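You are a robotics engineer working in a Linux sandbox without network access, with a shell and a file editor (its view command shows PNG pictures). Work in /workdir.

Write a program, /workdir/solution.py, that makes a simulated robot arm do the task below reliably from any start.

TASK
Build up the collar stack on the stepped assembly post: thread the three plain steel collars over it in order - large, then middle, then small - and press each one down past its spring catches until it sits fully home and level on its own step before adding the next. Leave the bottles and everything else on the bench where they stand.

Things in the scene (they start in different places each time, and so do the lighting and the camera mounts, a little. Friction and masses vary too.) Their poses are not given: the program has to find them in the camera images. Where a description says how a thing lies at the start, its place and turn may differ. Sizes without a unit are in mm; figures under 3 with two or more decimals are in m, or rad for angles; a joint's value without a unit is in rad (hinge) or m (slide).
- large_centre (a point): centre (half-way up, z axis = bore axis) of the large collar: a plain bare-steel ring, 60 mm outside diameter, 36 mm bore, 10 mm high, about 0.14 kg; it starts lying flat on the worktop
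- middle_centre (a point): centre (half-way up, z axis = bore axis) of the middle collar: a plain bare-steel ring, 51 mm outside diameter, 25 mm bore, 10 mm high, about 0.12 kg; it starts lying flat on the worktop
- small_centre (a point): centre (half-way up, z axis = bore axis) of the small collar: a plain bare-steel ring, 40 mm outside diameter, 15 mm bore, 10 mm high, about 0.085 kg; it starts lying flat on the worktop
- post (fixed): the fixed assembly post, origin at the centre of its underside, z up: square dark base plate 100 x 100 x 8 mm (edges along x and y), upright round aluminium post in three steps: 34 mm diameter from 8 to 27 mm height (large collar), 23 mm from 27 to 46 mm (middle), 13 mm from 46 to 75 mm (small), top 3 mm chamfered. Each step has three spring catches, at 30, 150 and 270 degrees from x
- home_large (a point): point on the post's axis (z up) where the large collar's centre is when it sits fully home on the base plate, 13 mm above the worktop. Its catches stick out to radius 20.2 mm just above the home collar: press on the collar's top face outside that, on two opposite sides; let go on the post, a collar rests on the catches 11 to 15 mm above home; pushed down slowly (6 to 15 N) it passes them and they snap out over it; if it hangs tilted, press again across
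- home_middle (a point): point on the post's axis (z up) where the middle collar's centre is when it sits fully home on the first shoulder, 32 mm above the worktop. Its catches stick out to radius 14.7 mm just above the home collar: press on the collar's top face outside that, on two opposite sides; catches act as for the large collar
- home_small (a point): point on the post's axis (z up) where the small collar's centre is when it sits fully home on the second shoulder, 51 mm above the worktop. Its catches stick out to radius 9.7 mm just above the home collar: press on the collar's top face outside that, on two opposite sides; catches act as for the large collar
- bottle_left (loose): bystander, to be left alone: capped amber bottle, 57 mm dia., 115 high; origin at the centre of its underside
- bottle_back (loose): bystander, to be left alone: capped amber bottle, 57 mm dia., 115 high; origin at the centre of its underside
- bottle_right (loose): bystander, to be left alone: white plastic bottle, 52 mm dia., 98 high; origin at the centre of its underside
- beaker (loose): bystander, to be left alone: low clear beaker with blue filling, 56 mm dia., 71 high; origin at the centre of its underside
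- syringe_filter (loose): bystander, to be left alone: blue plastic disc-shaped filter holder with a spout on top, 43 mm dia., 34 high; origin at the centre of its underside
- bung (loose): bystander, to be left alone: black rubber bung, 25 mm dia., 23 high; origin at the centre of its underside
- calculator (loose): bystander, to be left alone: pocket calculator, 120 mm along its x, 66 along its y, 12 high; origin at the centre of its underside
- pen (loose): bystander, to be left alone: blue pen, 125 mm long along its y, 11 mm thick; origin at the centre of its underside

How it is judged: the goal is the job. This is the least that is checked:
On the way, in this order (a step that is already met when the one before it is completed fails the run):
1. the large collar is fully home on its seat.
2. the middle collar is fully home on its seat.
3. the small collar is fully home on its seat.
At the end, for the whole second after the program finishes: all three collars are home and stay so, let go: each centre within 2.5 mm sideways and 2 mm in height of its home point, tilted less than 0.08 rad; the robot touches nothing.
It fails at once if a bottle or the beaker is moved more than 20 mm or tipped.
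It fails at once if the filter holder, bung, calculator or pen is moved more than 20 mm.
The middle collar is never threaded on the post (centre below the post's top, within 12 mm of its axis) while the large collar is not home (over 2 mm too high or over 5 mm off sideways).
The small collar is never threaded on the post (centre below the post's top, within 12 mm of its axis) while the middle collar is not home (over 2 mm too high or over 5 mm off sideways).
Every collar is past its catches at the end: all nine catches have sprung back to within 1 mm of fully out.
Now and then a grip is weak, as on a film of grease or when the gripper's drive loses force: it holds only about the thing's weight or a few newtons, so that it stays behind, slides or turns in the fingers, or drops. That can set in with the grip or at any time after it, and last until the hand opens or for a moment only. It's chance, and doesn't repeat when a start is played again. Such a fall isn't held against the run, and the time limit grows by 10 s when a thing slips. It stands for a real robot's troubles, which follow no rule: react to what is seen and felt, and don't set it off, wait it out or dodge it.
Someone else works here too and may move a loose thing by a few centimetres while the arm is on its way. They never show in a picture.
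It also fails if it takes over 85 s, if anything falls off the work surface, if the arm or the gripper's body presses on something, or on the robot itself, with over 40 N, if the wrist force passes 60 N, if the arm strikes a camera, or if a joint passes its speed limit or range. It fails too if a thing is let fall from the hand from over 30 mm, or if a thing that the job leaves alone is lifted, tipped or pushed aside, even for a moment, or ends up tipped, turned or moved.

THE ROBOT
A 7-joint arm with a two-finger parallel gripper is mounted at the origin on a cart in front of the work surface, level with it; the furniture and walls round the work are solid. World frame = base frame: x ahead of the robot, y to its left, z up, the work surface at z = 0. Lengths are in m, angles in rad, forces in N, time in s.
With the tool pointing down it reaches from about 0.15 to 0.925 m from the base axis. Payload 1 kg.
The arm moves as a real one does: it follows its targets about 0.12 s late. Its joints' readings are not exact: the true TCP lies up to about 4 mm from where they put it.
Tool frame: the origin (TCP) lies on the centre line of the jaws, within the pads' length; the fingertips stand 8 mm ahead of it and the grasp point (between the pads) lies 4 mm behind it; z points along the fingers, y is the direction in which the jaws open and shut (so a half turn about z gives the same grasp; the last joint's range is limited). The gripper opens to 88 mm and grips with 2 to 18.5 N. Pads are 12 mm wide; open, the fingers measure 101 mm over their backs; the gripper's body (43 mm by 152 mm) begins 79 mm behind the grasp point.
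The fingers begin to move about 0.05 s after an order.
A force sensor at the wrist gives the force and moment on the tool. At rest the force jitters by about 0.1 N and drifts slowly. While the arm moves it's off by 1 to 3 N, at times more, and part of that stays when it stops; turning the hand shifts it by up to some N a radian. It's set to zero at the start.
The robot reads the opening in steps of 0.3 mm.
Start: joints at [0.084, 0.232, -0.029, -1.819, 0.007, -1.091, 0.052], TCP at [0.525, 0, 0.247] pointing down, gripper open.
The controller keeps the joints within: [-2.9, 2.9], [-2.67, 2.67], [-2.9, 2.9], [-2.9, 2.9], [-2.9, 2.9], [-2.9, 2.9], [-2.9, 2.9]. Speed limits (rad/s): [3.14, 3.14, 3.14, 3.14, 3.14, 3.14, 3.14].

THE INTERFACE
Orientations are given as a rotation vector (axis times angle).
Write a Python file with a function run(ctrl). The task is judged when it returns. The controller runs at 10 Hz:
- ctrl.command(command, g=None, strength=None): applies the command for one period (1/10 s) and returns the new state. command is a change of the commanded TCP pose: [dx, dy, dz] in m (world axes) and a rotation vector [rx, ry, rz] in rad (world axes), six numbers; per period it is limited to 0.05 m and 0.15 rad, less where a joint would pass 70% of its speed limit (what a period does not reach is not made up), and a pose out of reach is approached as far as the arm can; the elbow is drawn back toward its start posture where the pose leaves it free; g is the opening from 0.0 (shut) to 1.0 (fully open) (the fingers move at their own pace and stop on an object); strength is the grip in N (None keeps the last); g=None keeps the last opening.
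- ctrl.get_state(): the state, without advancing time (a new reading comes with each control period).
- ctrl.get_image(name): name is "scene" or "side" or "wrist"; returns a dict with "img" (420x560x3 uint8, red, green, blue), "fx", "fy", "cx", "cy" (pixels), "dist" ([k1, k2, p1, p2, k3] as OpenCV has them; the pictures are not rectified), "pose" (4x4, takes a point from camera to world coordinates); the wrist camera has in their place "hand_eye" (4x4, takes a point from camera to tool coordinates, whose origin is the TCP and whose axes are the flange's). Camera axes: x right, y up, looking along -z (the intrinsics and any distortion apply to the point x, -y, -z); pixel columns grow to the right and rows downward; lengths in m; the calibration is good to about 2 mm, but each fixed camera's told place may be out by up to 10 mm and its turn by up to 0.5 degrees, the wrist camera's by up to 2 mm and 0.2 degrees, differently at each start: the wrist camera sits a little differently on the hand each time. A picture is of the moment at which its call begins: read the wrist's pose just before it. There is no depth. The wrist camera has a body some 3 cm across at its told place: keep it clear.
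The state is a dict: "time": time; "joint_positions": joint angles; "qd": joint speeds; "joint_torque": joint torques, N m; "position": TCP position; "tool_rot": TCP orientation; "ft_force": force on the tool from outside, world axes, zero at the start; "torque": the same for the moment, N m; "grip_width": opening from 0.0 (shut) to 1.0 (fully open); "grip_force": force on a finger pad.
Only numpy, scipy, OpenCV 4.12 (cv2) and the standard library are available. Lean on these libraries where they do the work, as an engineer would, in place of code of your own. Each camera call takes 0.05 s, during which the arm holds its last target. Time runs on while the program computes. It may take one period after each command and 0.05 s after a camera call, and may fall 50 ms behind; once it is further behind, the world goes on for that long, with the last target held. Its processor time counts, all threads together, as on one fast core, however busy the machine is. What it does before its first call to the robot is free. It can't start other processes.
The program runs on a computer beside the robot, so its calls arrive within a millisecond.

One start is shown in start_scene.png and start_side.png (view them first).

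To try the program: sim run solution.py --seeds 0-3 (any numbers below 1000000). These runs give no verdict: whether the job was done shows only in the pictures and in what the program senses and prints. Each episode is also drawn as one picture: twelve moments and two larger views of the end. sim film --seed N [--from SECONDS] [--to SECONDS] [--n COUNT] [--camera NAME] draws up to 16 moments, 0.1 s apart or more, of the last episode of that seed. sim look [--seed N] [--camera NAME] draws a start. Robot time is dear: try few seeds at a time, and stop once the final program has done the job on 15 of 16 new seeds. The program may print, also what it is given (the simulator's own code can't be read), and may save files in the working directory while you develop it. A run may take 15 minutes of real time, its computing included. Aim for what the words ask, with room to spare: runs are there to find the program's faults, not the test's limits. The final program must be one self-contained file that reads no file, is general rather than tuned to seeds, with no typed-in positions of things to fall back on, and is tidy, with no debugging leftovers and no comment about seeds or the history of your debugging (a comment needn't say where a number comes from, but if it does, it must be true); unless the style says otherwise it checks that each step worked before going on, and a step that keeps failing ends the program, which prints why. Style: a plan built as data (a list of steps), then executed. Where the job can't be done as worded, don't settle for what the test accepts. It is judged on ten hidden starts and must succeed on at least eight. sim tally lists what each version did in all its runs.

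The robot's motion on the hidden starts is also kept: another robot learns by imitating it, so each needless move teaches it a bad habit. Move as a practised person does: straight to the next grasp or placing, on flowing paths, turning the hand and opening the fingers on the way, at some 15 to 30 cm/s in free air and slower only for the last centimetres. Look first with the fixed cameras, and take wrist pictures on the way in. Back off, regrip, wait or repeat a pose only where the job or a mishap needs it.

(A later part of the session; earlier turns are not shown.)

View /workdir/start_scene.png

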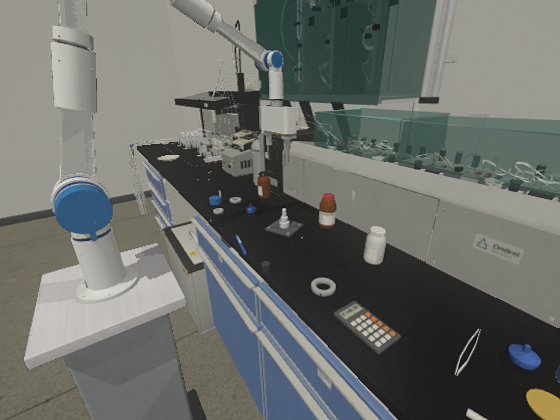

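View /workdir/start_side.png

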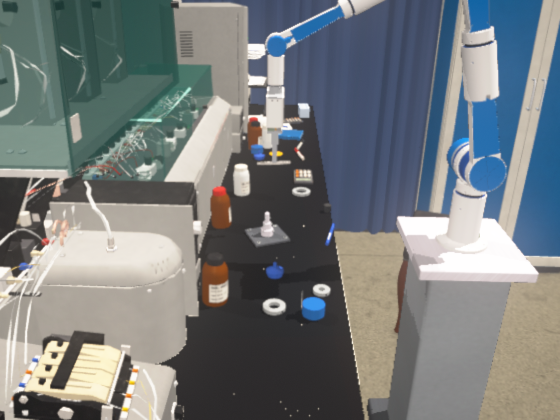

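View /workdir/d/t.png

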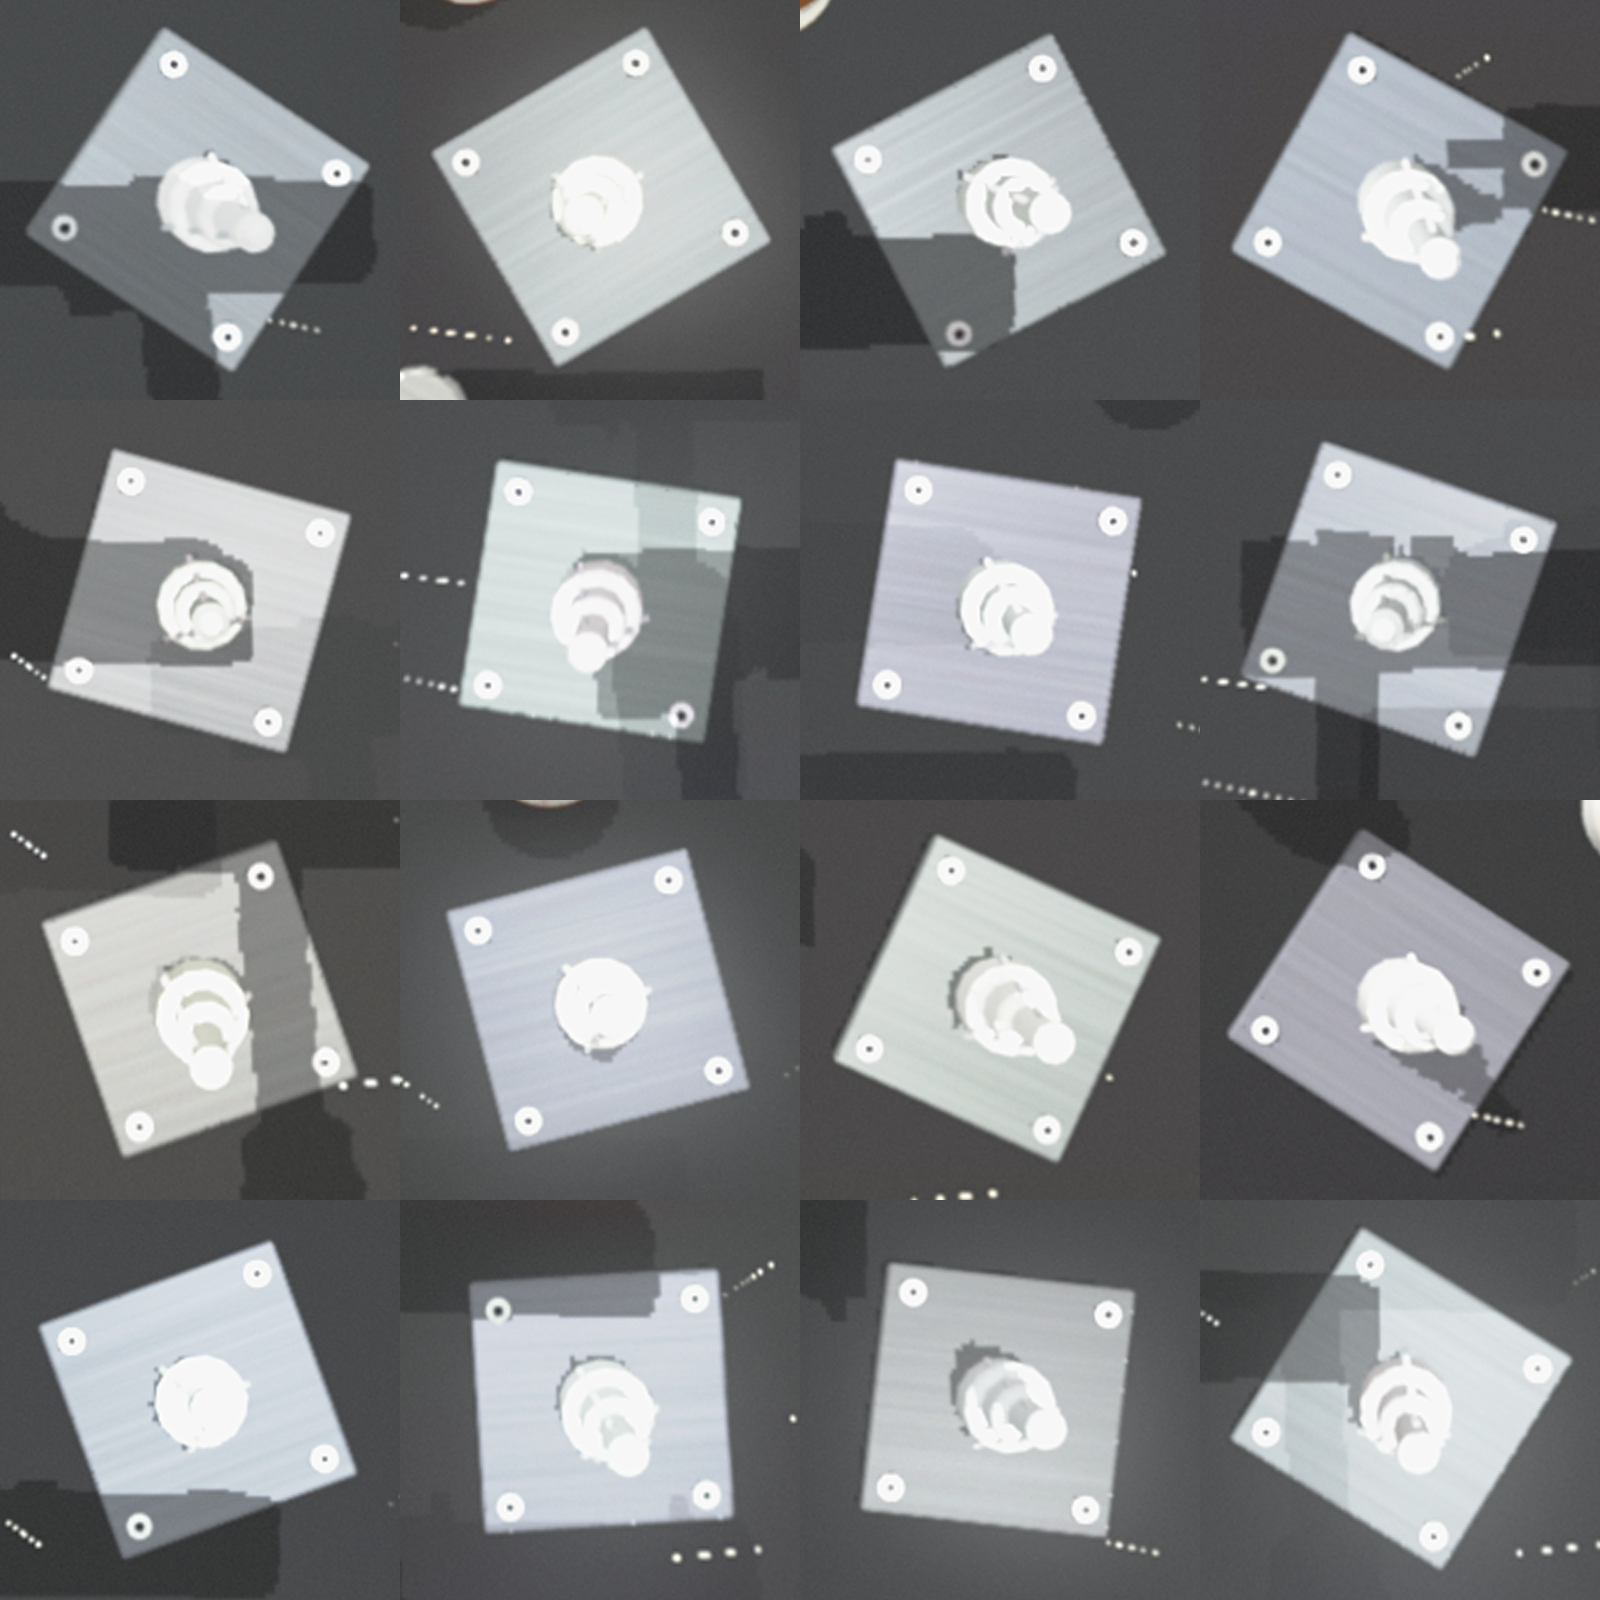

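```bash
cd /workdir; cat > lib0.py <<'E'
import numpy as np, cv2, itertools
from scipy.spatial.transform import Rotation as R
def proj(im,T,P):
    q=(P-T[:3,3])@T[:3,:3]; x=q[...,0]/-q[...,2]; y=q[...,1]/q[...,2]
    k=1+im['dist'][0]*(x*x+y*y)
    return np.stack([x*k*im['fx']+im['cx'],y*k*im['fy']+im['cy']],-1)
def camT(s,im):
    T=np.eye(4);T[:3,:3]=R.from_rotvec(s['tool_rot']).as_matrix();T[:3,3]=s['position'];return T@im['hand_eye']
def ortho(im,T,c,half,res,z):
    g=np.arange(-half,half+res/2,res)
    P=np.stack(np.broadcast_arrays(c[0]+g[:,None],c[1]+g[None],z),-1)
    uv=proj(im,T,P).astype('f4')
    return cv2.remap(im['img'],uv[...,0],uv[...,1],cv2.INTER_LINEAR),g
def screws(im,T,c,half,z=.010):
    res=.0006
    o,g=ortho(im,T,c,half,res,z); o=o.min(2).astype('f4')
    k=np.arange(-12,13)*res; r=np.hypot(k[:,None],k[None])
    t=np.where(r<.0016,0.,np.where(r<.0053,1.,.5)).astype('f4'); t=cv2.GaussianBlur(t,(0,0),1)
    m=cv2.matchTemplate(o,t,cv2.TM_CCOEFF_NORMED)
    pk=np.argwhere((m==cv2.dilate(m,np.ones((9,9))))&(m>.55))
    out=[]
    for i,j in pk:
        if not(0<i<m.shape[0]-1 and 0<j<m.shape[1]-1):continue
        di=.5*(m[i-1,j]-m[i+1,j])/(m[i-1,j]-2*m[i,j]+m[i+1,j]);dj=.5*(m[i,j-1]-m[i,j+1])/(m[i,j-1]-2*m[i,j]+m[i,j+1])
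        out.append([c[0]+g[0]+(i+di+12)*res,c[1]+g[0]+(j+dj+12)*res,m[i,j]])
    return np.array(out)
E
cat > t1.py <<'E'
from lib0 import *
import pickle,glob
np.set_printoptions(precision=4,suppress=True,linewidth=200)
for f in sorted(glob.glob('d/p_*.pkl')):
    o=pickle.load(open(f,'rb'));im=o['wrist'];T=camT(o['state'],im)
    s=screws(im,T,(.54,0),.17); s=s[np.argsort(-s[:,2])]
    p=s[:4,:2];print(s[:7,2],p.mean(0),1e3*np.linalg.norm(p-p.mean(0),axis=1)*2**.5, im['hand_eye'][:3,3])
E
python3 t1.py
```

```text
[0.9742 0.9584 0.847  0.7907] [ 0.5403 -0.0846] [78.068  78.2129 78.348  78.0813] [ 0.0794 -0.0207 -0.1395]
[0.948  0.9443 0.9349 0.9199 0.5646] [0.5683 0.0558] [78.3438 78.3477 78.2886 78.2498] [ 0.0794 -0.0207 -0.1395]
[0.9525 0.9457 0.9203 0.9168 0.5629] [ 0.5819 -0.0756] [78.2369 78.286  78.0373 78.2753] [ 0.0794 -0.0207 -0.1395]
[0.9586 0.9531 0.9485 0.9118 0.6205] [ 0.4944 -0.0578] [78.1396 78.1936 78.0403 78.0089] [ 0.0794 -0.0207 -0.1395]
[0.9475 0.9459 0.9014 0.6564] [ 0.5636 -0.0006] [77.9089 78.2224 78.1375 78.3883] [ 0.0794 -0.0207 -0.1395]
[0.9344 0.9179 0.9071 0.8461] [0.5062 0.0471] [77.9061 77.8012 78.0547 77.8063] [ 0.0794 -0.0207 -0.1395]
[0.9374 0.9317 0.9312 0.9282 0.5597] [ 0.5423 -0.0396] [78.5048 78.5112 78.3477 78.4346] [ 0.0794 -0.0207 -0.1395]
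[0.9627 0.9476 0.9422 0.7578] [0.548  0.0493] [78.5458 78.3279 78.2466 78.4135] [ 0.0794 -0.0207 -0.1395]
[0.9743 0.9186 0.8972 0.7367] [ 0.4727 -0.0009] [78.2863 78.3811 78.2675 78.7613] [ 0.0794 -0.0207 -0.1395]
[0.9545 0.953  0.9486 0.9438 0.5687] [ 0.5746 -0.0031] [78.381  78.3446 78.3487 78.2873] [ 0.0794 -0.0207 -0.1395]
[0.9371 0.9334 0.922  0.9074] [ 0.5194 -0.0869] [77.7855 77.8771 77.7907 77.7881] [ 0.0794 -0.0207 -0.1395]
[0.9605 0.9379 0.9189 0.89  ] [ 0.5369 -0.0861] [78.0918 78.0331 77.9092 77.7949] [ 0.0794 -0.0207 -0.1395]
[0.9736 0.9362 0.9211 0.9069] [ 0.5882 -0.003 ] [78.5129 78.4547 78.4561 78.4076] [ 0.0794 -0.0207 -0.1395]
[0.9631 0.951  0.9204 0.6443 0.5623] [ 0.502  -0.0301] [78.4164 78.3549 78.3012 78.3256] [ 0.0794 -0.0207 -0.1395]
[0.9306 0.9217 0.9209 0.9163] [ 0.549  -0.0707] [78.1662 78.095  78.1599 78.1859] [ 0.0794 -0.0207 -0.1395]
[0.8974 0.8628 0.8599 0.7647] [ 0.5002 -0.0104] [78.3603 78.4525 78.1767 78.4576] [ 0.0794 -0.0207 -0.1395]
```

```bash
cd /workdir; (cat lib0.py; cat <<'E'
import pickle
np.set_printoptions(precision=4,suppress=True,linewidth=200)
def run(ctrl):
    L=[];S=[ctrl.get_state()];cmd=np.array(S[0]['position'])
    def step(p,g=None,st=None):
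        nonlocal cmd
        S.append(ctrl.command(list(p-cmd)+[0,0,0],g,st));cmd=np.array(p);S[-1]['cmd']=cmd;return S[-1]
    def snap(tag):
        s=ctrl.get_state();im=ctrl.get_image('wrist');L.append((tag,s,im));return s,im
    def go(p,n,g=None,tag=None):
        a=cmd.copy()
        for i in range(1,n+1):
            u=i/n;step(a+(np.array(p)-a)*u*u*(3-2*u),g)
            if tag and i%2==0:snap(tag)
    def wait(n,g=None,st=None):
        for i in range(n):step(cmd,g,st)
    def ring(s,im,c,z):
        o,g=ortho(im,camT(s,im),c,.05,.0005,z);m=o.min(2)>170
        k=np.arange(-64,65)*.0005;r=np.hypot(k[:,None],k[None])
        t=((r>.018)&(r<.030)).astype('f4')
        a=cv2.matchTemplate(o.min(2).astype('f4'),t,cv2.TM_CCOEFF_NORMED);i,j=np.unravel_index(a.argmax(),a.shape)
        return np.array([c[0]+g[i+64],c[1]+g[j+64]])
    c=np.array([.4275,.1745])
    go([*c,.06],14,None,'app');wait(4)
    c=ring(*snap('hover'),c,.008);print(c,S[-1]['position']-cmd)
    go([*(c-(S[-1]['position']-cmd)[:2]),.0115],8,.85);wait(3);snap('pre');wait(8,0.,18.5);snap('grip')
    go([*cmd[:2],.10],8,None,'lift');wait(2);snap('held')
    p=np.array([.5403,-.0846]);go([*p,.10],14,None,'carry');wait(4);s,im=snap('over')
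    print(screws(im,camT(s,im),p,.07,.011),s['position'])
    q=ring(s,im,p,s['position'][2]-.0025);print(q)
    go([*p,.06],6);wait(3);s,im=snap('low')
    sc=screws(im,camT(s,im),p,.07,.011);print(sc)
    pickle.dump((L,S),open('/workdir/d/e0.pkl','wb'))
E
) > e0.py; sim run e0.py --seeds 0
python3 - <<'E'
import pickle,numpy as np,cv2
np.set_printoptions(precision=4,suppress=True,linewidth=200)
L,S=pickle.load(open('/workdir/d/e0.pkl','rb'))
for s in S[1:]:print('%.2f'%s['time'],s['cmd'],(s['position']-s['cmd'])*1e3,s['ft_force'].round(1),'%.1f %.1f'%(s['grip_width']*88,s['grip_force']))
print([l[0] for l in L])
ims=[l[2]['img'][...,::-1] for l in L if l[0] in('hover','pre','grip','held','over','low')]+[L[3][2]['img'][...,::-1],L[5][2]['img'][...,::-1],L[-5][2]['img'][...,::-1]]
cv2.imwrite('/workdir/d/t.png',np.vstack([np.hstack(ims[k:k+3]) for k in (0,3,6)]))
E
```

View /workdir/d/t.png

```text
seed 0: ran (9.9 s)
  peaks (forces smoothed over 0.04 s; joint_speed as a share of its limit): {'wrist_N': 2.09, 'joint_speed': 0.19}
  printed:
    [0.4255 0.1715] [ 0.0001 -0.0004  0.0007]
    [[ 0.4876 -0.0962  0.9518]
     [ 0.5308 -0.0314  0.9473]
     [ 0.5526 -0.1395  0.954 ]
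     [ 0.5958 -0.0748  0.93  ]] [ 0.5408 -0.0843  0.1005]
    [ 0.5413 -0.0856]
    [[ 0.5309 -0.0317  0.9502]
     [ 0.5526 -0.1397  0.9397]
     [ 0.5958 -0.0751  0.9013]]
seed 0 drawn, picture: /workdir/pics/film_17_0.png
1 run
0.10 [0.5232 0.0026 0.2431] [ 1.5632 -2.4847  2.647 ] [-0.  -0.2  0.2] 88.1 0.0
0.20 [0.5192 0.0097 0.2355] [ 4.7799 -7.7509  7.806 ] [-0.3  0.3  0.3] 88.1 0.0
0.35 [0.5131 0.0207 0.2238] [  6.1097 -10.9195  10.9431] [0.1 0.8 0.8] 88.1 0.0
0.45 [0.5053 0.0347 0.209 ] [  9.142  -15.2634  16.4873] [ 0.5 -0.1  0.8] 88.1 0.0
0.60 [0.4963 0.0509 0.1916] [  8.8646 -15.1712  17.4155] [-0.5 -0.4  0.3] 88.1 0.0
0.70 [0.4864 0.0687 0.1727] [ 12.079  -19.4151  22.1193] [-0.7 -0.2  0.3] 88.1 0.0
0.85 [0.476  0.0873 0.1529] [ 10.1783 -17.4374  19.8332] [ 0.2 -1.1  0.5] 88.1 0.0
0.95 [0.4657 0.1058 0.1331] [ 12.8485 -20.5621  23.4878] [-0.4 -0.9 -0.5] 88.1 0.0
1.10 [0.4558 0.1236 0.1142] [  9.7319 -16.8884  19.2297] [ 0.1 -0.3  0. ] 88.1 0.0
1.20 [0.4467 0.1399 0.0968] [ 11.4651 -18.3503  21.1945] [ 0.8  0.8 -0.3] 88.1 0.0
1.35 [0.439  0.1539 0.0819] [  7.7185 -13.4759  15.5242] [-0.3  0.4 -0.8] 88.1 0.0
1.45 [0.4329 0.1648 0.0703] [  8.1998 -12.8621  15.2093] [-0.1 -0.8 -0. ] 88.1 0.0
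1.60 [0.4289 0.172  0.0627] [ 4.1307 -7.0861  8.6172] [-0.   0.6  0.1] 88.1 0.0
1.70 [0.4275 0.1745 0.06  ] [ 2.6102 -3.2474  5.3458] [-0.1  0.1 -0.2] 88.1 0.0
1.85 [0.4275 0.1745 0.06  ] [0.3417 0.6022 1.1375] [ 0.2  0.3 -0.2] 88.1 0.0
1.95 [0.4275 0.1745 0.06  ] [0.4205 0.3043 0.9188] [ 0.4  0.1 -0.1] 88.1 0.0
2.05 [0.4275 0.1745 0.06  ] [ 0.3075 -0.1351  0.8215] [ 0.2  0.  -0.2] 88.1 0.0
2.15 [0.4275 0.1745 0.06  ] [ 0.0548 -0.3541  0.6505] [-0.   0.2 -0.4] 88.1 0.0
2.30 [0.4274 0.1744 0.0579] [-0.0203 -0.3162  2.2928] [-0.1  0.4  0. ] 83.8 0.0
2.40 [0.4272 0.1741 0.0524] [0.8292 0.2698 6.0185] [-0.1  0.1 -0.2] 76.2 0.0
2.50 [0.4268 0.1737 0.0447] [2.0819 1.0051 9.2754] [-0.1  0.   0. ] 74.8 0.0
2.60 [0.4265 0.1732 0.0357] [ 1.7156  0.8954 10.629 ] [-0.2 -0.3  0. ] 74.8 0.0
2.70 [0.4261 0.1727 0.0268] [ 1.1963  0.6611 10.6627] [-0.1  0.5 -0.5] 74.8 0.0
2.80 [0.4258 0.1723 0.0191] [0.8683 0.469  9.5887] [ 0.4  0.1 -0.6] 74.8 0.0
2.90 [0.4255 0.172  0.0136] [0.5935 0.2605 7.3259] [ 0.3 -0.3  0.1] 74.8 0.0
3.00 [0.4254 0.1719 0.0115] [ 0.321  -0.0014  3.8383] [-0.3 -0.6  0. ] 74.8 0.0
3.10 [0.4254 0.1719 0.0115] [ 0.2654 -0.1279  1.2632] [ 0.3  0.4 -0.1] 74.8 0.0
3.20 [0.4254 0.1719 0.0115] [ 0.389  -0.0824  0.8274] [ 0.  -0.1 -0. ] 74.8 0.0
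3.30 [0.4254 0.1719 0.0115] [ 0.3337 -0.0983  0.8439] [ 0.1  0.  -0.1] 74.8 0.0
3.45 [0.4254 0.1719 0.0115] [ 0.1278 -0.1919  0.7461] [ 0.   0.1 -0. ] 70.8 0.0
3.55 [0.4254 0.1719 0.0115] [ 0.0228 -0.1554  0.6718] [0.1 0.1 1.1] 59.5 18.5
3.65 [0.4254 0.1719 0.0115] [ 0.0156 -0.1514  0.6645] [-0.   0.4  0.9] 59.5 18.5
3.75 [0.4254 0.1719 0.0115] [ 0.0263 -0.1521  0.6662] [-0.1  0.4  0.8] 59.5 18.5
3.85 [0.4254 0.1719 0.0115] [ 0.0251 -0.1497  0.6552] [-0.7  0.3  1.6] 59.5 18.5
3.95 [0.4254 0.1719 0.0115] [ 0.0362 -0.1498  0.6591] [-0.7  0.3  1.6] 59.5 18.5
4.05 [0.4254 0.1719 0.0115] [ 0.0398 -0.1523  0.6548] [-1.   0.2  1.7] 59.5 18.5
4.15 [0.4254 0.1719 0.0115] [ 0.1548 -0.1561  0.6564] [-1.   0.3  1.6] 59.5 18.5
4.30 [0.4254 0.1719 0.0153] [ 0.204  -0.2    -3.0821] [ 0.2  0.1 -1.6] 59.5 18.5
4.40 [0.4254 0.1719 0.0253] [ -0.8615  -0.7831 -10.4899] [-0.6  0.3 -2.2] 59.5 18.5
4.55 [0.4254 0.1719 0.0395] [  0.0491  -0.3641 -13.0515] [ 0.5  0.7 -2.5] 59.5 18.5
4.65 [0.4254 0.1719 0.0558] [ -0.14    -0.395  -17.2987] [ 0.4  0.  -2.3] 59.5 18.5
4.80 [0.4254 0.1719 0.072 ] [  0.7435   0.0539 -14.5412] [-0.2 -0.2 -2.4] 59.5 18.5
4.90 [0.4254 0.1719 0.0862] [  0.0122  -0.1895 -15.8222] [ 0.3 -0.4 -1.6] 59.5 18.5
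5.05 [0.4254 0.1719 0.0962] [ 0.8138  0.2102 -9.0108] [-0.  -0.1 -1.8] 59.5 18.5
5.15 [0.4254 0.1719 0.1   ] [ 0.3194 -0.0426 -5.2676] [-1.  -0.3 -2.2] 59.5 18.5
5.30 [0.4254 0.1719 0.1   ] [0.5841 0.032  0.2678] [ 0.2  0.1 -1.8] 59.5 18.5
5.40 [0.4254 0.1719 0.1   ] [ 0.2707 -0.1645  0.4603] [-0.2  0.3 -2. ] 59.5 18.5
5.55 [0.4271 0.1681 0.1   ] [-1.329   3.291   0.5632] [-0.1  0.3 -1.4] 59.5 18.5
5.65 [0.4318 0.1576 0.1   ] [-4.3575 10.9072  0.9177] [-0.6  0.6 -1.4] 59.5 18.5
5.80 [0.439  0.1416 0.1   ] [-6.1062 15.3194  1.5021] [ 0.1  0.5 -1.5] 59.5 18.5
5.90 [0.4482 0.121  0.1   ] [-9.1757 22.422   1.3452] [-0.2 -0.6 -0.9] 59.5 18.5
6.05 [0.4589 0.0971 0.1   ] [-9.4365 22.5991  1.2886] [-0.4  0.6 -1.5] 59.5 18.5
6.15 [0.4707 0.0709 0.1   ] [-12.1592  29.3238   1.308 ] [-0.6  0.7 -1.1] 59.5 18.5
6.30 [0.4829 0.0436 0.1   ] [-10.943   25.9877   1.3116] [-1.2 -0.4 -1.7] 59.5 18.5
6.40 [0.4951 0.0163 0.1   ] [-12.995   31.1955   1.3129] [-0.5  0.5 -2.4] 59.5 18.5
6.55 [ 0.5068 -0.0098  0.1   ] [-10.5839  25.0108   1.3205] [-1.5 -0.4 -1.9] 59.5 18.5
6.65 [ 0.5175 -0.0338  0.1   ] [-11.657   27.8361   1.2903] [ 0.7 -0.  -1.9] 59.5 18.5
6.80 [ 0.5267 -0.0543  0.1   ] [-8.332  19.5351  1.2955] [-0.3  0.2 -1.9] 59.5 18.5
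6.90 [ 0.5339 -0.0704  0.1   ] [-8.3244 18.1808  1.328 ] [-0.6 -0.  -0.3] 59.5 18.5
7.05 [ 0.5386 -0.0809  0.1   ] [-4.5751  8.6962  1.2611] [-0.  -0.4 -1.2] 59.5 18.5
7.15 [ 0.5403 -0.0846  0.1   ] [-2.6374  4.9267  0.9792] [ 0.2  0.3 -1.1] 59.5 18.5
7.30 [ 0.5403 -0.0846  0.1   ] [0.0512 0.0761 0.8051] [ 0.1 -0.  -1.8] 59.5 18.5
7.40 [ 0.5403 -0.0846  0.1   ] [0.2009 0.1541 0.6895] [-0.   0.1 -1.6] 59.5 18.5
7.50 [ 0.5403 -0.0846  0.1   ] [0.3999 0.3392 0.6002] [ 0.1 -0.1 -1.7] 59.5 18.5
7.60 [ 0.5403 -0.0846  0.1   ] [0.5416 0.317  0.5122] [ 0.   0.1 -1.8] 59.5 18.5
7.75 [ 0.5403 -0.0846  0.097 ] [0.7082 0.1445 3.3824] [-0.1  0.2 -1.8] 59.5 18.5
7.85 [ 0.5403 -0.0846  0.0896] [ 1.8596 -0.0947  8.9999] [ 0.3  0.1 -1.1] 59.5 18.5
7.95 [ 0.5403 -0.0846  0.08  ] [ 1.5794 -0.0857 11.8401] [-0.2  0.3 -1.2] 59.5 18.5
8.05 [ 0.5403 -0.0846  0.0704] [ 0.8407 -0.0312 11.8172] [-0.2  0.5 -2.1] 59.5 18.5
8.15 [ 0.5403 -0.0846  0.063 ] [ 0.3597 -0.0038  9.5261] [-0.7 -0.3 -1.8] 59.5 18.5
8.25 [ 0.5403 -0.0846  0.06  ] [ 0.0582 -0.0153  4.9715] [ 0.  -0.3 -1.8] 59.5 18.5
8.35 [ 0.5403 -0.0846  0.06  ] [ 0.0626 -0.0307  1.3411] [-0.4 -0.3 -1.4] 59.5 18.5
8.45 [ 0.5403 -0.0846  0.06  ] [ 0.4103 -0.0925  0.7857] [-0.2  0.1 -1.3] 59.5 18.5
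8.55 [ 0.5403 -0.0846  0.06  ] [ 0.5594 -0.0964  0.6773] [-0.1  0.  -1.7] 59.5 18.5
['app', 'app', 'app', 'app', 'app', 'app', 'app', 'hover', 'pre', 'grip', 'lift', 'lift', 'lift', 'lift', 'held', 'carry', 'carry', 'carry', 'carry', 'carry', 'carry', 'carry', 'over', 'low']
```

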